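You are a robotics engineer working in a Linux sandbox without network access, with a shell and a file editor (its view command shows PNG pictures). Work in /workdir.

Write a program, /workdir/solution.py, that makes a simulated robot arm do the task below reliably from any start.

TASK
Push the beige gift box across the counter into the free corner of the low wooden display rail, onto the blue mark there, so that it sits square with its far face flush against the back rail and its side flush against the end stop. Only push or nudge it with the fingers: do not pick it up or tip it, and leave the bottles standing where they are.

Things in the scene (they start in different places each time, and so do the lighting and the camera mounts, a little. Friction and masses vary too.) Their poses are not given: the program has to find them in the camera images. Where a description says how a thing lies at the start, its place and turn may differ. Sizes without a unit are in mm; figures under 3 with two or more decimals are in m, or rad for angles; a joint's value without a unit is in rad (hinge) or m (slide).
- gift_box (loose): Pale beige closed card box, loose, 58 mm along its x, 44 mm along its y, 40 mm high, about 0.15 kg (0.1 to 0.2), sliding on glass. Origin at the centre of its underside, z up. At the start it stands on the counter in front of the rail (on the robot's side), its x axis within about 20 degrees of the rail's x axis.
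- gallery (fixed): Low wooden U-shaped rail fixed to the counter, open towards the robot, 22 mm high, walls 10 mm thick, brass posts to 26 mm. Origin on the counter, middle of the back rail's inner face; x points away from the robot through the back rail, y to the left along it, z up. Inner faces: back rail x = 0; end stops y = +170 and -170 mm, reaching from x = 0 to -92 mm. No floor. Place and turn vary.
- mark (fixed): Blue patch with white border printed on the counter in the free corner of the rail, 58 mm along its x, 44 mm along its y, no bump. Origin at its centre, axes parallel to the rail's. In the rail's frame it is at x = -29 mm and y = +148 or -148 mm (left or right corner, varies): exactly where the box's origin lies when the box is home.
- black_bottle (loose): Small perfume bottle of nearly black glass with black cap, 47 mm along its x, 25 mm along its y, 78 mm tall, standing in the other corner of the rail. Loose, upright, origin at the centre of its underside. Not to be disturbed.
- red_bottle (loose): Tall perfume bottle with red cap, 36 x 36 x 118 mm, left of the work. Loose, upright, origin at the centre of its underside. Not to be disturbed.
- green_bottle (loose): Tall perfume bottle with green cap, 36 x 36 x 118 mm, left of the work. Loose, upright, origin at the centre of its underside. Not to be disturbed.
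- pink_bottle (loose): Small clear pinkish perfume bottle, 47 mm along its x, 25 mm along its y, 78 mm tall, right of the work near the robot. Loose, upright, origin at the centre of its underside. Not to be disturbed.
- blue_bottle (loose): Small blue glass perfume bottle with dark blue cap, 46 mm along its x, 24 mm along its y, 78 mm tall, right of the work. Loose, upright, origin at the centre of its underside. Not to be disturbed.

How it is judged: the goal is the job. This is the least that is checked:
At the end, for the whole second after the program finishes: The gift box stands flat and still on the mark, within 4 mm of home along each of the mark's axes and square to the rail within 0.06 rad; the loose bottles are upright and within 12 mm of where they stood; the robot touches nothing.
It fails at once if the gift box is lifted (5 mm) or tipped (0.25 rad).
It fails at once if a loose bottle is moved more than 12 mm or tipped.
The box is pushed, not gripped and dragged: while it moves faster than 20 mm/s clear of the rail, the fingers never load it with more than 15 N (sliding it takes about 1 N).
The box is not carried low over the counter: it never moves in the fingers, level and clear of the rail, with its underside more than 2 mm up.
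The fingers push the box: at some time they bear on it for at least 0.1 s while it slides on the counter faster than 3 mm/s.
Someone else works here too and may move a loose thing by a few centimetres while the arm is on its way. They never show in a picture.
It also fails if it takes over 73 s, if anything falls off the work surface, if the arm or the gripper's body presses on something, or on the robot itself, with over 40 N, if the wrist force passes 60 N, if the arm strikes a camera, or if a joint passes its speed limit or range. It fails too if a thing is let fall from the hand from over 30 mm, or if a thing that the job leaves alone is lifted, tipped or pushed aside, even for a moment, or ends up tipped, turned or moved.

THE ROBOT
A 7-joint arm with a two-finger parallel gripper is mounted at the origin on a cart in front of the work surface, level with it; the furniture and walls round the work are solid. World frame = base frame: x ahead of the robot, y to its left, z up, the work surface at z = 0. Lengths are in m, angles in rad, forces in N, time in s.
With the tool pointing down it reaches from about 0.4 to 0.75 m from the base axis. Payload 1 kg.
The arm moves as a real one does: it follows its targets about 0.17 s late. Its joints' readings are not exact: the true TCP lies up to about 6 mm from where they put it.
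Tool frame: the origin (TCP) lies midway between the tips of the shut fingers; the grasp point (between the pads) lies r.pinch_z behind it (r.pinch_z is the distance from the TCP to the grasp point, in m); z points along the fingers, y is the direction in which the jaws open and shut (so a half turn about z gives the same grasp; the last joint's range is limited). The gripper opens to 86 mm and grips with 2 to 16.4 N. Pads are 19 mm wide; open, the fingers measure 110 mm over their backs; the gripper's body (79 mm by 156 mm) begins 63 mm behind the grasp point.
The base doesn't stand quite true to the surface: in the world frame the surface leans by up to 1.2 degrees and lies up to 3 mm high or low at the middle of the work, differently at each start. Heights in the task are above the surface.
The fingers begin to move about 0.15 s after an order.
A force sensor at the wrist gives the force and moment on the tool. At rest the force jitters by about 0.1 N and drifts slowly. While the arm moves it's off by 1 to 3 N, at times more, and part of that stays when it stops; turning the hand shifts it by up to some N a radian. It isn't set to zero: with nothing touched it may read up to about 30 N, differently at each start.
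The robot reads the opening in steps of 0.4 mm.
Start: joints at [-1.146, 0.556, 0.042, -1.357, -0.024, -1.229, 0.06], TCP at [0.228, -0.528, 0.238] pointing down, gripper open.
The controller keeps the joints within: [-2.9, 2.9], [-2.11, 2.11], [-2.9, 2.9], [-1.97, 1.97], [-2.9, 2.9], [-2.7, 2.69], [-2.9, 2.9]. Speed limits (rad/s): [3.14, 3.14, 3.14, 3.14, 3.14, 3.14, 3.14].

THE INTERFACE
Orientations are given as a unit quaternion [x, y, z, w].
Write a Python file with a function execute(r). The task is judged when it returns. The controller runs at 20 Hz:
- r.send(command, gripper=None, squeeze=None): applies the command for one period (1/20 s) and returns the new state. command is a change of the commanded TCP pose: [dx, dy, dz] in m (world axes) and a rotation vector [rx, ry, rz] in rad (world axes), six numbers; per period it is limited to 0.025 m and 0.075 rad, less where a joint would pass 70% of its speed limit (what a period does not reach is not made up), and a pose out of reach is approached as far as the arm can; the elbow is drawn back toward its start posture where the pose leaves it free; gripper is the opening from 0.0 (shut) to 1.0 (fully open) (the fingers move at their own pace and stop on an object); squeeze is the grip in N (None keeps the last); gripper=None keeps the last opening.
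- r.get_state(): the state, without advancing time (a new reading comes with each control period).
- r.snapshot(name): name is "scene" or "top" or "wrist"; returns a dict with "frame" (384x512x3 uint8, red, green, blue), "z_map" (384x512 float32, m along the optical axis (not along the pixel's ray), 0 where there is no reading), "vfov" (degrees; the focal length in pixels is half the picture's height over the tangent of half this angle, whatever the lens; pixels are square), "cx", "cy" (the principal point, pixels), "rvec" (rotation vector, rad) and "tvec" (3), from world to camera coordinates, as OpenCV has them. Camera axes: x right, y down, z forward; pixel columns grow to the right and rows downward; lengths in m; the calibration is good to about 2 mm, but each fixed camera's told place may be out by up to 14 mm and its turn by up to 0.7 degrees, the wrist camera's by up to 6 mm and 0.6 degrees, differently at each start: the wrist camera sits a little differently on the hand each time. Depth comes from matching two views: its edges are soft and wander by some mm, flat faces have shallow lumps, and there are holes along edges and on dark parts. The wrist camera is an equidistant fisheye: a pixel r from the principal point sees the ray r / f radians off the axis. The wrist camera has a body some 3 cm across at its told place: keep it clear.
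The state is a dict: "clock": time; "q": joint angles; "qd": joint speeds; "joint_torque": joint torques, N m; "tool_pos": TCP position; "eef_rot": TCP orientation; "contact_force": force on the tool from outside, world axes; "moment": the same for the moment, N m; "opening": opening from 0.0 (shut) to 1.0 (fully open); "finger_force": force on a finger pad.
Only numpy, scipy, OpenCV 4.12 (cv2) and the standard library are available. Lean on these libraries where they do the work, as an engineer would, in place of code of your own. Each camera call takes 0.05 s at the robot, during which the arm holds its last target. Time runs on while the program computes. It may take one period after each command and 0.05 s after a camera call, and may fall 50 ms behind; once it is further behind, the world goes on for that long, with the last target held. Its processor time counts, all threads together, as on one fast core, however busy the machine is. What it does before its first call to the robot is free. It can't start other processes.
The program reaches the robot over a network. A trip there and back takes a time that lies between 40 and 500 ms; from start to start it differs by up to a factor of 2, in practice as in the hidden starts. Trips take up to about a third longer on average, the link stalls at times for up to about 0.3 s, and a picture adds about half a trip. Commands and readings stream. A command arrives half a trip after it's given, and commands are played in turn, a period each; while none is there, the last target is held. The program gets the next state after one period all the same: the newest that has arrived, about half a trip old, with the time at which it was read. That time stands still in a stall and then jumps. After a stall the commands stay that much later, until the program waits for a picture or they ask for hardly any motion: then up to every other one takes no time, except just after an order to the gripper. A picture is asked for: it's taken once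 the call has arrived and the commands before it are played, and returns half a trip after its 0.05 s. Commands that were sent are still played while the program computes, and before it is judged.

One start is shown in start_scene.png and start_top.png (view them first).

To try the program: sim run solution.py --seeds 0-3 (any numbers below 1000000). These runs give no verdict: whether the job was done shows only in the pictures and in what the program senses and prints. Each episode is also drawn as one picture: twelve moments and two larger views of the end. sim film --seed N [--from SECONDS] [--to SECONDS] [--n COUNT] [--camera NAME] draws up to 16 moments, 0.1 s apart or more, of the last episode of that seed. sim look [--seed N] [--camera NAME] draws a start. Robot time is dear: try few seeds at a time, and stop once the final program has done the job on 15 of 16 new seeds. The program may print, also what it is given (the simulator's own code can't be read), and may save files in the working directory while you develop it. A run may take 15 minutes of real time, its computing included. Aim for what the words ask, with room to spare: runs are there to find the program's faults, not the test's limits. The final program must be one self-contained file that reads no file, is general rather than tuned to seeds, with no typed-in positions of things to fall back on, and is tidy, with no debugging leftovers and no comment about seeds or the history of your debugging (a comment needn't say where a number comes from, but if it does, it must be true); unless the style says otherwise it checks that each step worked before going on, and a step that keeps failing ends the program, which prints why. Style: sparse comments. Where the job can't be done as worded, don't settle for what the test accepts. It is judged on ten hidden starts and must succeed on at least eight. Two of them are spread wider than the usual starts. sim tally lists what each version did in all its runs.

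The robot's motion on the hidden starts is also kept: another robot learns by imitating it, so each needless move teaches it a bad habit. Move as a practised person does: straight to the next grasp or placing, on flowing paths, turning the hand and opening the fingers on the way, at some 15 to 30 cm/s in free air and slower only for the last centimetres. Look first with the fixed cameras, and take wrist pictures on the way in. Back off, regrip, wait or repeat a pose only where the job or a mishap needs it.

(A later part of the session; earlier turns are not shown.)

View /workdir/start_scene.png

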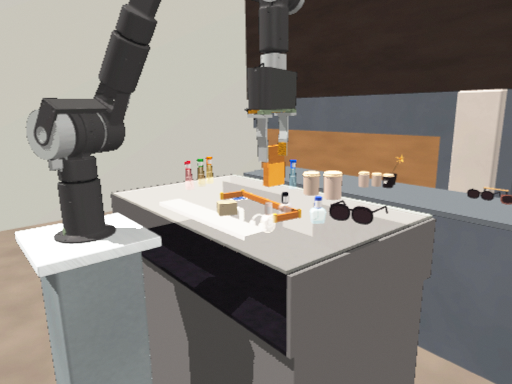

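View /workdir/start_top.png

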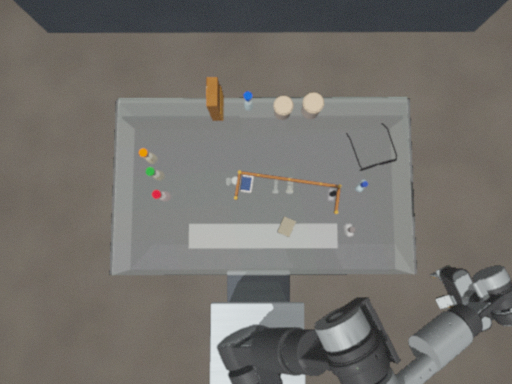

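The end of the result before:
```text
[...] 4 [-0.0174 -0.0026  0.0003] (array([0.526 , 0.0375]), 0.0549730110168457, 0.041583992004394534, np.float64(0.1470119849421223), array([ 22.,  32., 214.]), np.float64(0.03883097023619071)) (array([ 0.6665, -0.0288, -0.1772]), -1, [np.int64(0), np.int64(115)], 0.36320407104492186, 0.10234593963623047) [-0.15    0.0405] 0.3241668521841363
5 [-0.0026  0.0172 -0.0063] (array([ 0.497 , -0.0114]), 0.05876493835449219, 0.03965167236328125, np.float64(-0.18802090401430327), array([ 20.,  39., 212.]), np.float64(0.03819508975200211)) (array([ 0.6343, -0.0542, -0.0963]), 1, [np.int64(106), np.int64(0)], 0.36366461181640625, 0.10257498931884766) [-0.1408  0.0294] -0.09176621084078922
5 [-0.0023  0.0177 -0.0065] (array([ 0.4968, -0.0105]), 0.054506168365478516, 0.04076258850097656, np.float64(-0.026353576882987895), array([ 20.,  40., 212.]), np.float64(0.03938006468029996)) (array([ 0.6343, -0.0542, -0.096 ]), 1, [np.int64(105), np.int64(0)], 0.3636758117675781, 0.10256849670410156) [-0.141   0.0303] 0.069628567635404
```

```bash
cd /workdir; sim run ex.py --seeds 0; ls pics
```

```text
seed 0: ran (23.34 s)
  peaks (forces smoothed over 0.04 s; joint_speed as a share of its limit): {'wrist_N': 11.42, 'joint_speed': 0.22}
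  printed:
    off [-0.003   0.0025 -0.0027] box [ 0.5131 -0.0104] -0.002069675641155122 (array([ 0.5065, -0.0142]), 0.05764980316162109, 0.044485858917236325, np.float64(0.053037098619091116), array([23., 38., 59.]), np.float64(0.04009549235013888)) plane [-0.004   0.0118  0.0082] [ 0.012   0.018  -0.0003] err [ 0.0004 -0.0037  0.003 ]
seed 0 drawn, picture: /workdir/pics/film_7_0.png
1 run
film_7_0.png
```

View /workdir/pics/film_7_0.png

```bash
cd /workdir; cat > v4.py <<'E'
import pickle,numpy as np,cv2,sys
from scipy.spatial.transform import Rotation as R
np.set_printoptions(precision=1,suppress=True,linewidth=200)
d=pickle.load(open(sys.argv[1],'rb'))
ims=[s[0]['frame'][...,::-1] for s in d['shots']]
while len(ims)%3: ims.append(ims[0]*0)
cv2.imwrite('a.png',np.vstack([np.hstack(ims[i:i+3]) for i in range(0,len(ims),3)]))
f0=d['log'][0][2]['contact_force']
sh=[s[2] for s in d['shots']]
for i,(c,q,s) in enumerate(d['log']):
    if i in sh: print('shot')
    if i%2==0: print(i,'%.2f'%s['clock'],c*1000,(s['tool_pos']-c)*1000,np.degrees((R.from_quat(s['eef_rot'])*R.from_quat(q).inv()).as_rotvec()),s['contact_force']-f0,'%.1f %.1f'%(s['opening']*86,s['finger_force']))
for p,s,i in d['shots']:
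    Rm=R.from_rotvec(p['rvec']); c=-Rm.inv().apply(p['tvec']);T=R.from_quat(s['eef_rot']); print(s['clock'],T.inv().apply(c-s['tool_pos'])*1000,((T.inv()*Rm.inv()).as_rotvec()*1000))
E
python3 v4.py data/e0.pkl; python3 -c "
import pickle
for k in range(6):print(pickle.load(open(f'data/g{k}.pkl','rb'))['top']['tvec'])"
```

View /workdir/a.png

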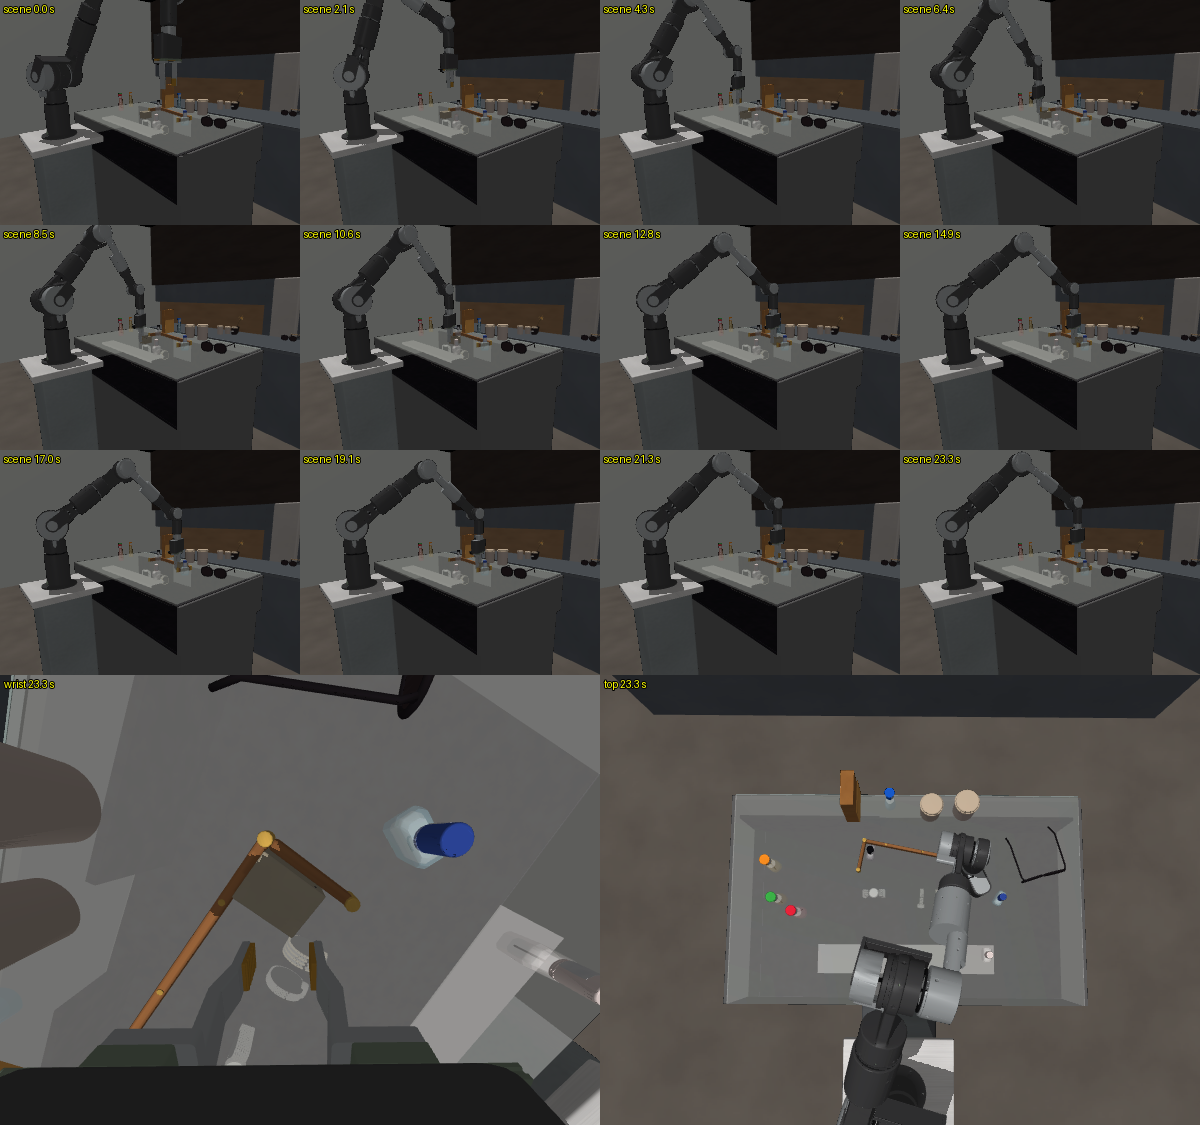

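```text
0 0.27 [ 228.1 -523.3  235.4] [-0.4 -0.7  0. ] [-0.  0. -0.] [0. 0. 0.] 85.9 0.0
2 0.39 [ 231.4 -517.7  235.2] [-3.5 -6.3  0.2] [ 0.  -0.  -0.1] [-0.   0.   0.2] 85.9 0.0
4 0.52 [ 237.7 -506.8  234.8] [-10.  -17.2   0.7] [ 0.  -0.  -0.3] [ 0.1 -0.1 -0.1] 85.9 0.0
6 0.60 [ 246.7 -491.3  234.1] [-18.8 -32.7   1.3] [ 0.  -0.  -0.5] [ 0.  -0.1 -0.1] 85.9 0.0
8 0.72 [ 258.1 -471.7  233.2] [-29.2 -52.2   4. ] [-0.3 -0.1 -0.9] [-0.9 -0.9  0.1] 77.2 0.0
10 0.79 [ 271.3 -448.6  231.8] [-38.5 -70.5   5.8] [-0.4 -0.1 -1.1] [-0.6  0.2 -0.2] 64.6 0.0
12 0.88 [ 286.1 -422.6  230.1] [-47.4 -86.6   7.3] [-0.4 -0.  -1.3] [-0.9 -0.7 -0.3] 48.0 0.0
14 1.02 [ 302.1 -394.4  227.8] [-51.  -94.    9.1] [-0.5 -0.  -1.5] [ 0.7 -0.  -0.1] 37.2 0.0
16 1.12 [ 318.7 -364.6  225.1] [ -55.3 -103.5   11.1] [-0.5 -0.1 -1.7] [-0.8  0.5  0. ] 36.5 0.0
18 1.20 [ 335.7 -333.8  221.7] [ -61.  -115.    13.5] [-0.5 -0.1 -1.9] [ 0.8  0.9 -0.3] 36.5 0.0
20 1.31 [ 352.7 -302.4  217.7] [ -61.6 -118.2   15.8] [-0.5 -0.1 -2. ] [-1.8  0.5 -0.5] 36.5 0.0
22 1.39 [ 369.4 -271.1  213. ] [ -64.9 -126.1   18.8] [-0.5 -0.1 -2.2] [-0.1  1.1 -0.3] 36.5 0.0
24 1.49 [ 385.4 -240.3  207.6] [ -64.5 -127.5   21.6] [-0.5 -0.2 -2.4] [0.6 0.9 0.4] 36.5 0.0
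26 1.59 [ 400.6 -210.4  201.6] [ -63.8 -127.5   24.5] [-0.5 -0.2 -2.7] [-0.4  1.2  0.7] 36.5 0.0
28 1.72 [ 414.7 -181.7  194.9] [ -58.  -118.    26.2] [-0.5 -0.3 -2.9] [ 0.4  1.5 -0.1] 36.5 0.0
30 1.82 [ 427.6 -154.7  187.7] [ -54.6 -114.8   29. ] [-0.4 -0.3 -2.9] [0.4 0.7 0.3] 36.5 0.0
32 1.89 [ 439.2 -129.4  179.9] [ -58.5 -124.3   33.9] [-0.5 -0.3 -3.4] [ 0.5 -0.5  0.5] 36.5 0.0
34 2.02 [ 449.4 -106.2  171.6] [ -49.7 -111.4   35.5] [-0.4 -0.4 -3.2] [ 0.2  0.2 -0. ] 36.5 0.0
36 2.11 [458.1 -85.1 163. ] [ -45.4 -107.4   40.8] [-0.6 -0.7 -3.2] [-0.1  0.6  0.6] 36.5 0.0
38 2.19 [465.4 -66.1 154.2] [ -41.2 -103.7   44.8] [-0.6 -0.8 -3.3] [-0.5  0.5  0.1] 36.5 0.0
40 2.32 [471.4 -49.3 145.3] [-32.6 -88.6  44.2] [-0.5 -0.8 -3. ] [-0.4  1.6  1.7] 36.5 0.0
42 2.39 [476.1 -34.7 136.4] [-29.4 -85.5  46.9] [-0.5 -0.8 -3.1] [-0.4 -0.2 -0.5] 36.5 0.0
44 2.51 [479.6 -22.2 127.8] [-22.2 -72.8  45.6] [-0.5 -0.8 -2.8] [-0.8 -0.4 -0.7] 36.5 0.0
46 2.61 [482.2 -11.7 119.7] [-17.1 -63.9  45. ] [-0.5 -0.8 -2.7] [-0.1  0.1 -0.3] 36.5 0.0
48 2.67 [483.9  -3.  112.1] [-14.6 -60.9  46.6] [-0.4 -0.8 -2.7] [ 0.3  0.8 -0.3] 36.5 0.0
50 2.78 [485.    3.9 105.4] [ -9.9 -50.7  43.7] [-0.4 -0.8 -2.4] [ 1.   0.5 -1.2] 36.5 0.0
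52 2.90 [485.6   9.3  99.6] [ -5.2 -39.8  39.2] [-0.4 -0.8 -2. ] [ 0.3 -0.2  0.7] 36.5 0.0
54 3.01 [485.8  13.3  95.1] [ -2.8 -30.7  32.7] [-0.4 -0.6 -1.5] [-1.3 -0.7  0.1] 36.5 0.0
56 3.11 [485.9  15.9  91.9] [ -1.3 -22.7  26.3] [-0.3 -0.4 -1.1] [ 0.7  1.4 -0.2] 36.5 0.0
58 3.22 [485.9  17.2  90.2] [ -0.3 -16.5  19.6] [-0.3 -0.3 -0.8] [-0.4 -0.2  0.5] 36.5 0.0
shot
60 3.71 [485.9  17.3  90. ] [ 0.5 -4.4  3.5] [-0.5 -0.2 -0.1] [-0.3  0.2 -0.2] 36.5 0.0
62 3.81 [485.9  17.3  90. ] [ 0.4 -4.3  3.2] [-0.5 -0.2 -0.1] [-0.3  0.2 -0.3] 36.5 0.0
64 3.89 [485.9  17.3  90. ] [ 0.4 -4.1  3.2] [-0.5 -0.2 -0.1] [-0.2  0.3 -0.2] 36.5 0.0
66 4.03 [485.9  17.3  90. ] [ 0.2 -4.1  3. ] [-0.5 -0.2 -0.1] [-0.3  0.4  0.1] 36.5 0.0
68 4.11 [485.9  17.3  90. ] [-0.2 -4.   2.8] [-0.5 -0.1 -0.1] [-0.1  0.4  0.1] 36.5 0.0
70 4.22 [485.9  17.3  90. ] [-0.9 -4.   2.5] [-0.5 -0.1 -0. ] [-0.   0.2  0.1] 36.5 0.0
72 4.32 [485.9  17.3  90. ] [-1.5 -3.9  2.1] [-0.5 -0.  -0. ] [-0.   0.5 -0.1] 36.5 0.0
74 4.42 [485.9  17.3  90. ] [-1.9 -3.9  1.9] [-0.5  0.  -0. ] [-0.6  0.5 -0.2] 36.5 0.0
76 4.52 [485.9  17.3  90. ] [-0.7 -3.8  2.4] [-0.5 -0.1 -0. ] [-0.1  0.3 -0. ] 36.5 0.0
78 4.59 [485.9  17.3  90. ] [-0.1 -3.8  2.6] [-0.5 -0.2 -0. ] [-0.   0.3 -0.1] 36.5 0.0
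shot
80 5.08 [485.9  17.3  89.7] [ 0.5 -3.7  3.2] [-0.5 -0.2 -0. ] [-0.2  0.2 -0. ] 36.5 0.0
82 5.22 [485.8  17.3  87.8] [ 0.6 -3.7  5.2] [-0.5 -0.2 -0.1] [-0.3  0.2  0.1] 36.5 0.0
84 5.31 [485.6  17.2  84.2] [ 0.8 -3.6  8.8] [-0.5 -0.2 -0.3] [-0.3  0.2 -0.1] 36.5 0.0
86 5.39 [485.3  17.   79.2] [ 1.  -3.4 13.7] [-0.5 -0.2 -0.5] [-0.4  0.4  0.1] 36.5 0.0
88 5.49 [484.9  16.8  73.1] [ 0.9 -3.3 19.1] [-0.5 -0.1 -0.7] [-0.2  0.   0.4] 36.5 0.0
90 5.58 [484.5  16.6  66.2] [ 1.7 -3.1 24.6] [-0.5 -0.2 -0.9] [-0.4  0.3  0.2] 36.5 0.0
92 5.72 [484.1  16.3  58.7] [ 4.3 -2.8 28.1] [-0.4 -0.4 -1. ] [ 0.  -0.3  0.4] 36.5 0.0
94 5.81 [483.6  16.1  51. ] [ 5.2 -2.6 31.4] [-0.4 -0.5 -1.1] [0.3 0.5 0.5] 36.5 0.0
96 5.91 [483.1  15.8  43.2] [ 3.7 -2.7 32.7] [-0.4 -0.3 -1.2] [ 0.  -0.1  0.4] 36.5 0.0
98 6.01 [482.7  15.6  35.8] [ 3.2 -2.7 33.2] [-0.5 -0.3 -1.2] [-0.   0.9  0.6] 36.5 0.0
100 6.11 [482.3  15.4  28.8] [ 2.8 -2.7 32.6] [-0.5 -0.3 -1.2] [-0.1  0.6  0.3] 36.5 0.0
102 6.21 [481.9  15.2  22.7] [ 2.5 -2.8 31. ] [-0.5 -0.2 -1.2] [-0.6 -0.1  0.4] 36.5 0.0
104 6.30 [481.6  15.   17.8] [ 2.2 -2.9 28.9] [-0.5 -0.2 -1.1] [-0.8 -0.2  0.3] 36.5 0.0
106 6.41 [481.4  14.9  14.2] [ 1.9 -3.  24.5] [-0.5 -0.2 -0.9] [-0.3  0.3  0.1] 36.5 0.0
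108 6.51 [481.3  14.8  12.2] [ 1.5 -3.2 19.7] [-0.5 -0.2 -0.7] [-1.3 -0.  -0.1] 36.5 0.0
110 6.58 [481.3  14.8  12. ] [ 1.2 -3.3 15.7] [-0.5 -0.2 -0.6] [-0.7  0.1  0. ] 36.5 0.0
112 6.71 [481.3  14.8  12. ] [ 1.  -3.5  9.8] [-0.5 -0.2 -0.3] [0.3 0.5 0.4] 36.5 0.0
114 6.80 [481.3  14.8  12. ] [ 0.6 -3.6  6.4] [-0.5 -0.2 -0.2] [-0.6  0.3 -0. ] 36.5 0.0
116 6.91 [481.3  14.8  12. ] [ 0.4 -3.7  4.1] [-0.5 -0.2 -0.1] [-0.6  0.7  0.3] 36.5 0.0
118 7.02 [481.3  14.8  12. ] [ 0.4 -3.8  3.4] [-0.5 -0.2 -0. ] [-0.4  0.4  0.2] 36.5 0.0
120 7.12 [481.3  14.8  12. ] [ 0.  -3.8  3.1] [-0.5 -0.2 -0. ] [-0.4  0.5  0.3] 36.5 0.0
shot
122 7.62 [481.4  14.6  12. ] [-1.6 -3.7  2.4] [-0.5 -0.1 -0. ] [-0.1  0.5  0.1] 36.5 0.0
124 7.71 [482.4  13.5  12. ] [-1.7 -2.5  2.6] [-0.5 -0.2 -0. ] [-0.1  0.7  0. ] 36.5 0.0
126 7.82 [484.1  11.5  12. ] [-2.8 -0.5  2.8] [-0.5 -0.2 -0. ] [ 0.   0.7 -0. ] 36.5 0.0
128 7.92 [486.1   9.1  11.9] [-4.5  1.9  3. ] [-0.5 -0.3 -0. ] [-0.1  1.   0.1] 36.5 0.0
130 7.97 [488.2   6.7  11.9] [-6.1  4.2  3.2] [-0.5 -0.3 -0. ] [-0.3  0.5  0. ] 36.5 0.0
132 8.12 [489.8   4.7  11.9] [-6.6  5.9  3. ] [-0.5 -0.2  0.1] [-0.4  0.6  0.2] 36.5 0.0
134 8.20 [490.8   3.5  11.9] [-6.2  6.7  3. ] [-0.4 -0.2  0.3] [-0.5  0.8  0.2] 36.5 0.0
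136 8.31 [491.    3.4  11.9] [-4.4  3.9  2.9] [-0.4 -0.2  0.2] [-0.6  0.3  0.2] 36.5 0.0
138 8.41 [491.    3.4  11.9] [-2.6  0.6  3. ] [-0.5 -0.2  0.1] [-0.5  0.2  0.3] 36.5 0.0
140 8.53 [491.    3.4  11.9] [-1.2 -2.   2.9] [-0.5 -0.2 -0. ] [-0.7  0.8  0.1] 36.5 0.1
142 8.62 [491.    3.4  11.9] [-0.2 -3.2  2.9] [-0.5 -0.2 -0. ] [-0.4  0.2 -0.2] 36.5 0.1
144 8.72 [491.    3.4  11.9] [ 0.1 -3.4  2.9] [-0.5 -0.2 -0. ] [-0.5  0.6  0. ] 36.5 0.1
shot
146 9.18 [491.1   3.2  11.9] [ 0.4 -5.   3. ] [-0.5 -0.2 -0.2] [-0.5  0.6 -0.1] 36.5 0.1
148 9.31 [491.8   2.2  11.9] [-0.3 -4.   3. ] [-0.5 -0.2 -0.1] [-0.4  0.4 -0.2] 36.5 0.1
150 9.38 [493.2   0.2  11.9] [-1.8 -1.9  3.1] [-0.5 -0.2  0.1] [-0.3  0.4  0. ] 36.5 0.0
152 9.45 [495.2  -2.7  11.8] [-3.7  1.3  3.2] [-0.5 -0.2  0.4] [-0.4  0.3  0.1] 36.5 0.0
154 9.61 [497.9  -6.4  11.8] [-6.3  5.3  3.3] [-0.5 -0.2  0.8] [-0.5  0.2  0.1] 36.5 0.1
156 9.69 [501.  -10.9  11.8] [-9.1  9.5  3.1] [-0.5 -0.2  1.2] [-0.7  0.2  0.4] 36.5 0.2
158 9.81 [504.6 -16.1  11.7] [-11.3  14.5   3.1] [-0.5 -0.2  1.7] [-0.9  0.1  0.6] 36.5 0.2
160 9.92 [508.7 -21.9  11.7] [-12.9  18.2   3.1] [-0.4 -0.2  2. ] [-0.7  1.2  0.2] 36.5 0.2
162 9.98 [513.1 -28.2  11.6] [-15.7  21.5   3.2] [-0.4 -0.2  2.3] [-1.2  1.1 -0.3] 36.5 0.2
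164 10.11 [517.9 -34.9  11.5] [-17.   21.9   3.2] [-0.5 -0.2  2.3] [-0.3  0.7  0.2] 36.5 0.2
166 10.21 [522.9 -42.1  11.5] [-18.5  23.7   3.2] [-0.5 -0.2  2.5] [-1.2  1.1 -0.1] 36.5 0.2
168 10.29 [528.2 -49.6  11.4] [-20.6  26.2   3.2] [-0.5 -0.2  2.7] [-0.5  0.4  0.4] 36.5 0.2
170 10.40 [533.6 -57.4  11.3] [-21.4  27.2   3.2] [-0.5 -0.2  2.8] [-0.9  1.2  0.4] 36.5 0.2
172 10.52 [539.2 -65.3  11.2] [-21.6  27.3   3.2] [-0.5 -0.2  2.7] [-0.5  0.5  0.3] 36.5 0.2
174 10.61 [544.8 -73.3  11.2] [-22.7  28.7   3.2] [-0.5 -0.2  2.8] [-0.2  0.1  0.1] 36.5 0.2
176 10.68 [550.5 -81.4  11.1] [-24.6  31.2   3.2] [-0.5 -0.2  3. ] [0.1 0.6 1.2] 36.5 0.2
178 10.81 [556.1 -89.4  11. ] [-23.7  29.3   3.2] [-0.5 -0.1  2.8] [-0.9  0.   0.1] 36.5 0.2
180 10.89 [561.7 -97.3  10.9] [-24.8  30.1   3.3] [-0.5 -0.1  2.9] [ 0.2  0.3 -0.3] 36.5 0.2
182 11.02 [ 567.1 -105.1   10.9] [-23.5  26.7   3.5] [-0.6 -0.1  2.8] [-0. -0.  0.] 36.5 0.2
184 11.11 [ 572.4 -112.6   10.8] [-23.4  27.3   3.4] [-0.6 -0.1  2.9] [-0.5 -0.2 -0.3] 36.5 0.2
186 11.16 [ 577.4 -119.8   10.7] [-25.5  31.2   3.4] [-0.6 -0.1  3.2] [-1.2  1.3 -0.2] 36.5 0.2
188 11.30 [ 582.2 -126.5   10.7] [-22.   27.5   3.3] [-0.5 -0.1  2.9] [-0.9  0.2  0.9] 36.5 0.2
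190 11.41 [ 586.6 -132.8   10.6] [-20.5  25.5   3.2] [-0.5 -0.1  2.7] [ 0.  -0.1 -0.3] 36.5 0.3
192 11.51 [ 590.7 -138.6   10.5] [-19.2  24.    3.2] [-0.5 -0.1  2.5] [-0.3  0.8 -0.2] 36.5 0.3
194 11.60 [ 594.3 -143.8   10.5] [-18.2  22.6   3.1] [-0.5 -0.1  2.4] [-0.7  0.8  0.9] 36.5 0.3
196 11.68 [ 597.4 -148.3   10.4] [-17.7  21.9   3.1] [-0.5 -0.1  2.3] [-0.4  0.1  1.1] 36.5 0.3
198 11.82 [ 600.1 -152.    10.4] [-14.   16.4   3. ] [-0.5 -0.1  1.8] [-0.7  0.4  0.9] 36.5 0.3
200 11.88 [ 602.1 -154.9   10.4] [-13.2  15.4   3. ] [-0.5 -0.1  1.7] [-0.5  0.1  0.3] 36.5 0.3
202 12.00 [ 603.5 -156.9   10.4] [-10.2  11.2   2.9] [-0.5 -0.1  1.3] [-0.1  0.2  0.3] 36.5 0.3
204 12.10 [ 604.2 -157.9   10.3] [-7.7  7.6  2.9] [-0.5 -0.1  1. ] [-0.2  0.7  0.4] 36.5 0.3
shot
206 12.64 [ 604.3 -158.1   10.3] [ 0.1 -3.5  2.9] [-0.5 -0.1 -0. ] [-0.1  0.8  0.3] 36.5 0.3
208 12.73 [ 604.3 -158.1   10.3] [ 0.2 -3.5  2.9] [-0.5 -0.1 -0. ] [-0.2  0.7  0.1] 36.5 0.2
210 12.85 [ 604.3 -158.1   10.3] [ 0.3 -3.6  2.9] [-0.5 -0.1 -0. ] [-0.1  0.8 -0. ] 36.5 0.2
212 12.93 [ 604.3 -158.1   10.3] [ 0.3 -3.6  2.9] [-0.5 -0.1 -0. ] [-0.1  0.8 -0. ] 36.5 0.2
214 13.04 [ 604.3 -158.1   10.3] [ 0.4 -3.7  2.8] [-0.5 -0.1 -0. ] [-0.   0.7  0.3] 36.5 0.2
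216 13.14 [ 604.3 -158.1   10.3] [ 0.5 -3.8  2.8] [-0.5 -0.1 -0. ] [0.  0.7 0.5] 36.5 0.3
218 13.22 [ 604.3 -158.1   10.3] [ 0.6 -3.8  2.8] [-0.5 -0.1 -0. ] [-0.2  0.7  0.7] 36.5 0.3
220 13.34 [ 604.3 -158.1   10.3] [ 0.7 -3.9  2.8] [-0.5 -0.1 -0. ] [-0.3  0.8  0.8] 36.5 0.3
222 13.45 [ 604.3 -158.1   10.3] [ 0.8 -4.   2.7] [-0.5 -0.1 -0. ] [-0.5  0.8  0.9] 36.5 0.3
224 13.53 [ 604.3 -158.1   10.3] [ 0.9 -4.   2.6] [-0.5 -0.1 -0. ] [-0.4  0.8  0.7] 36.5 0.3
shot
226 14.05 [ 604.5 -158.4   10.3] [-0.1 -3.3  1.4] [-0.5  0.  -0. ] [-0.3  0.7  0.3] 36.5 0.0
228 14.16 [ 604.9 -159.2   10.3] [-0.6 -2.5  1.8] [-0.5  0.  -0. ] [-0.2  0.8  0.2] 36.5 0.0
230 14.25 [ 605.2 -160.    10.3] [-0.5 -1.9  2.6] [-0.5 -0.1 -0. ] [-0.1  0.4  0.3] 36.5 0.0
232 14.34 [ 605.6 -160.7   10.3] [-0.9 -1.3  2.8] [-0.5 -0.1 -0. ] [-0.2  0.4  0.2] 36.5 0.0
234 14.43 [ 606.  -161.5   10.3] [-1.3 -0.7  2.6] [-0.5 -0.1 -0. ] [-0.1  0.6  0.2] 36.5 0.2
236 14.53 [ 606.3 -162.2   10.3] [-1.5 -0.1  2.7] [-0.5 -0.1  0. ] [-0.1  0.8  0.7] 36.5 0.2
238 14.65 [ 606.7 -163.    10.3] [-2.  -0.3  2.7] [-0.5 -0.1 -0. ] [0.1 0.6 0.4] 36.5 0.2
240 14.75 [ 607.1 -163.7   10.3] [-2.7 -0.5  2.8] [-0.5  0.  -0. ] [-0.2  0.6 -0.2] 36.5 0.1
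242 14.83 [ 607.4 -164.5   10.3] [-2.1 -0.7  3.5] [-0.5 -0.1 -0. ] [-0.4  0.6 -0.4] 36.5 0.1
244 14.95 [ 607.8 -165.3   10.3] [-1.2 -1.1  4.3] [-0.5 -0.2 -0.1] [-0.3  0.5 -0.5] 36.5 0.2
246 15.04 [ 608.1 -166.    10.3] [-0.7 -1.   4.9] [-0.5 -0.2 -0.1] [-0.5  0.5 -0.3] 36.5 0.2
248 15.15 [ 608.5 -166.8   10.2] [-0.3 -1.1  5.4] [-0.6 -0.3 -0.1] [-0.7  0.7 -0.3] 36.5 0.2
250 15.24 [ 608.9 -167.5   10.2] [-0.1 -1.1  5.3] [-0.6 -0.3 -0.1] [-0.1  0.9  0.7] 36.5 0.3
252 15.32 [ 609.2 -168.3   10.2] [-0.3 -0.7  4.6] [-0.5 -0.3 -0.1] [-0.4  0.8  0.6] 36.5 0.3
254 15.44 [ 609.6 -169.    10.2] [-0.5 -0.7  3.8] [-0.5 -0.2 -0.1] [-0.1  0.7  0.8] 36.5 0.3
256 15.55 [ 610.  -169.8   10.2] [-0.7 -0.8  3.4] [-0.5 -0.1 -0.1] [-0.3  0.4  0.5] 36.5 0.3
258 15.65 [ 610.3 -170.6   10.2] [-0.9 -0.8  3.2] [-0.5 -0.1 -0.1] [0.3 0.5 0.7] 36.5 0.3
260 15.75 [ 610.7 -171.3   10.2] [-1.  -0.9  3.1] [-0.5 -0.1 -0.1] [0.3 0.8 0.7] 36.5 0.3
262 15.84 [ 611.  -172.1   10.2] [-1.1 -0.8  3.1] [-0.5 -0.1 -0.1] [-0.1  1.1  0.7] 36.5 0.3
264 15.95 [ 611.4 -172.8   10.2] [-1.1 -0.8  3.1] [-0.5 -0.1 -0.1] [-0.2  1.2  0.7] 36.5 0.3
266 16.04 [ 611.8 -173.6   10.2] [-1.2 -0.6  3.1] [-0.5 -0.1 -0.1] [-0.1  0.8  0.9] 36.5 0.3
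268 16.12 [ 612.1 -174.4   10.1] [-1.2 -0.5  3. ] [-0.5 -0.1 -0. ] [-0.1  1.   0.7] 36.5 0.3
270 16.22 [ 612.5 -175.1   10.1] [-1.3 -0.4  3. ] [-0.5 -0.1 -0. ] [-0.2  0.9  0.9] 36.5 0.3
272 16.35 [ 612.9 -175.9   10.1] [-1.1 -0.6  3. ] [-0.5 -0.1 -0. ] [-0.4  0.8  1. ] 36.5 0.3
274 16.40 [ 613.2 -176.6   10.1] [-1.3 -0.3  3. ] [-0.5 -0.1 -0. ] [-0.7  0.7  0.9] 36.5 0.3
276 16.55 [ 613.6 -177.4   10.1] [-1.1 -0.6  3. ] [-0.5 -0.1 -0. ] [-0.3  1.1  0.8] 36.5 0.3
278 16.66 [ 613.9 -178.1   10.1] [-1.1 -0.7  3. ] [-0.5 -0.1 -0. ] [-0.3  1.1  0.9] 36.5 0.3
280 16.74 [ 614.3 -178.9   10.1] [-1.1 -0.6  3. ] [-0.5 -0.1 -0. ] [-0.3  1.1  0.8] 36.5 0.3
282 16.85 [ 614.7 -179.7   10.1] [-1.1 -0.6  3. ] [-0.5 -0.1 -0. ] [-0.2  1.   0.9] 36.5 0.3
284 16.95 [ 615.  -180.4   10.1] [-1.1 -0.6  3. ] [-0.5 -0.1 -0. ] [-0.1  0.6  0.7] 36.5 0.3
286 17.05 [ 615.4 -181.2   10.1] [-1.1 -0.6  3. ] [-0.5 -0.1 -0. ] [-0.   0.6  1.1] 36.5 0.3
288 17.13 [ 615.8 -181.9   10.1] [-1.2 -0.5  3. ] [-0.5 -0.1 -0. ] [-0.2  0.9  1.2] 36.5 0.3
290 17.26 [ 616.1 -182.7   10. ] [-1.1 -0.7  3. ] [-0.5 -0.1 -0. ] [-0.2  0.8  0.9] 36.5 0.3
292 17.36 [ 616.5 -183.4   10. ] [-1.1 -0.7  3. ] [-0.5 -0.1 -0. ] [-0.4  0.6  0.7] 36.5 0.3
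294 17.41 [ 616.8 -184.2   10. ] [-1.3 -0.3  3. ] [-0.5 -0.1 -0. ] [-0.1  0.7  0.5] 36.5 0.3
296 17.55 [ 617.2 -185.    10. ] [-1.1 -0.6  3. ] [-0.5 -0.1 -0. ] [-0.3  0.7  0.3] 36.5 0.4
298 17.65 [ 617.6 -185.7   10. ] [-1.4 -0.2  3. ] [-0.5 -0.  -0. ] [-0.9  1.1  0.7] 36.5 0.6
300 17.74 [ 617.9 -186.5   10. ] [-1.8  0.1  2.9] [-0.4  0.  -0.1] [-1.7  1.5  1.5] 36.5 0.8
302 17.83 [ 618.3 -187.2   10. ] [-2.2  0.2  2.9] [-0.4  0.1 -0.1] [-2.1  2.2  2.2] 36.5 1.2
304 17.95 [ 618.6 -188.    10. ] [-2.5  0.6  2.8] [-0.4  0.1 -0.1] [-3.   3.3  3.1] 36.5 1.7
306 18.03 [ 619.  -188.8   10. ] [-2.7  1.2  2.7] [-0.3  0.2 -0.1] [-3.7  3.8  3.7] 36.5 2.2
308 18.13 [ 619.4 -189.5   10. ] [-3.   1.9  2.6] [-0.3  0.2 -0.1] [-4.4  4.9  4.7] 36.5 2.6
310 18.23 [ 619.7 -190.3   10. ] [-3.3  2.5  2.5] [-0.2  0.3 -0.1] [-4.9  5.1  5.2] 36.5 3.0
312 18.32 [ 619.7 -190.3   10. ] [-3.3  2.4  2.5] [-0.2  0.3 -0.1] [-5.1  5.6  5.5] 36.5 3.2
314 18.38 [ 619.7 -190.3   10. ] [-3.3  2.4  2.4] [-0.1  0.4 -0.1] [-5.5  6.2  6. ] 36.5 3.5
316 18.55 [ 619.7 -190.3   10. ] [-2.9  1.6  2. ] [-0.1  0.4 -0.1] [-5.4  6.3  5. ] 36.5 3.3
318 18.62 [ 619.7 -190.3   10. ] [-2.9  1.6  1.9] [-0.1  0.5 -0.1] [-5.8  6.7  5.2] 36.5 3.6
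320 18.70 [ 619.7 -190.3   10. ] [-2.9  1.6  1.9] [-0.   0.5 -0.1] [-5.7  6.9  5.7] 36.5 3.7
322 18.85 [ 619.7 -190.3   10. ] [-2.9  1.6  1.9] [-0.   0.5 -0.1] [-6.   6.9  5.9] 36.5 3.8
324 18.95 [ 619.7 -190.3   10. ] [-2.9  1.6  1.9] [-0.   0.5 -0.1] [-6.   7.   5.8] 36.5 3.8
326 19.05 [ 619.7 -190.3   10. ] [-2.9  1.6  1.9] [-0.   0.5 -0.1] [-5.9  6.9  6. ] 36.5 3.8
328 19.16 [ 619.7 -190.3   10. ] [-2.9  1.6  1.9] [-0.   0.5 -0.1] [-6.1  7.   6.1] 36.5 3.8
330 19.20 [ 619.7 -190.3   10. ] [-2.9  1.6  1.9] [-0.   0.5 -0.1] [-6.   6.9  6.1] 36.5 3.8
shot
332 19.74 [ 619.4 -189.6   10. ] [-2.6  0.9  1.9] [-0.   0.5 -0.1] [-6.3  7.1  6.4] 36.5 3.9
334 19.86 [ 618.6 -187.9   10. ] [-1.8 -0.7  1.9] [-0.   0.5 -0.1] [-6.2  7.2  6.5] 36.5 3.9
336 19.95 [ 617.6 -185.8   10. ] [-0.8 -2.9  1.9] [-0.   0.5 -0.1] [-6.3  7.1  6.5] 36.5 3.9
338 20.05 [ 616.5 -183.6   10. ] [ 0.3 -5.1  1.9] [-0.   0.5 -0.1] [-6.3  7.1  6.3] 36.5 3.9
340 20.15 [ 615.7 -181.9   10. ] [ 1.1 -6.7  1.9] [-0.   0.5 -0.1] [-6.1  7.   6.4] 36.5 3.9
342 20.23 [ 615.4 -181.2   10. ] [ 1.4 -7.5  1.8] [-0.   0.5 -0.1] [-6.4  7.   6.6] 36.5 4.0
344 20.32 [ 615.4 -181.2   12.5] [ 1.4 -7.7 -1.2] [-0.1  0.4 -0.1] [-5.2  5.8  8.8] 36.5 4.3
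346 20.45 [ 615.4 -181.2   19.3] [ 1.4 -7.8 -9.3] [-0.3  0.2  0. ] [-3.6  2.3  5.6] 36.5 2.7
348 20.53 [ 615.4 -181.2   28.9] [  1.4  -7.7 -19.4] [-0.4  0.1  0. ] [-2.4  0.7  3.8] 36.5 1.8
350 20.66 [ 615.4 -181.2   40. ] [  1.2  -6.6 -29.7] [-0.4 -0.1  0. ] [-0.3 -0.1 -1.3] 36.5 0.2
352 20.74 [ 615.4 -181.2   51. ] [  1.6  -4.8 -36.7] [-0.4 -0.1  0.1] [-1.3  0.5 -1.7] 36.5 0.3
354 20.86 [ 615.4 -181.2   60.6] [  1.6  -4.3 -35.8] [-0.5 -0.2  0.1] [ 0.4 -0.1  0.1] 36.5 0.0
356 20.93 [ 615.4 -181.2   67.4] [  0.6  -4.1 -36. ] [-0.5 -0.1  0.1] [-0.5 -0.2 -0.9] 36.5 0.0
358 21.06 [ 615.4 -181.2   70. ] [ -1.4  -3.4 -25. ] [-0.5  0.1  0. ] [-0.3 -0.1 -0.3] 36.5 0.0
360 21.15 [ 615.4 -181.2   70. ] [ -0.4  -4.2 -14.6] [-0.6 -0.1 -0. ] [0.6 0.6 0.5] 36.5 0.0
362 21.24 [ 615.4 -181.2   70. ] [ 0.1 -4.3 -6.1] [-0.6 -0.1 -0.1] [0.8 0.2 0.6] 36.5 0.0
364 21.36 [ 615.4 -181.2   70. ] [ 0.2 -4.6  0.5] [-0.7 -0.1 -0.1] [0.  0.5 0.9] 36.5 0.0
366 21.45 [ 615.4 -181.2   70. ] [-0.1 -4.6  2.1] [-0.6 -0.1 -0.1] [0.2 0.4 0.1] 36.5 0.0
368 21.52 [ 615.4 -181.2   70. ] [-0.4 -4.4  2.4] [-0.6 -0.  -0.1] [ 0.   0.8 -0.2] 36.5 0.0
3.65 [  80.    14.7 -146.6] [-236.4 -236.4 1556.8]
5.025 [  78.6   13.8 -144.7] [-236.5 -237.4 1557.3]
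7.5667 [  78.8   13.6 -144.9] [-236.  -237.4 1557.3]
9.125 [  78.2   13.4 -144.7] [-236.7 -237.3 1556.4]
12.5917 [  77.    13.9 -144.7] [-236.6 -236.9 1555.1]
14.0 [  79.    13.4 -145.3] [-235.  -237.4 1557.3]
19.6333 [  78.6   13.8 -144.7] [-236.4 -237.3 1557.5]
21.9417 [  78.5   13.8 -144.6] [-236.8 -237.1 1557.3]
[-0.01374852  0.53423124  1.31757519]
[1.06158896e-03 5.57855798e-01 1.30431649e+00]
[0.00165839 0.51606125 1.31295326]
[0.0055803  0.54446758 1.32702619]
[1.02615749e-03 5.53600678e-01 1.29217106e+00]
[-0.00310857  0.54283239  1.31292852]
```

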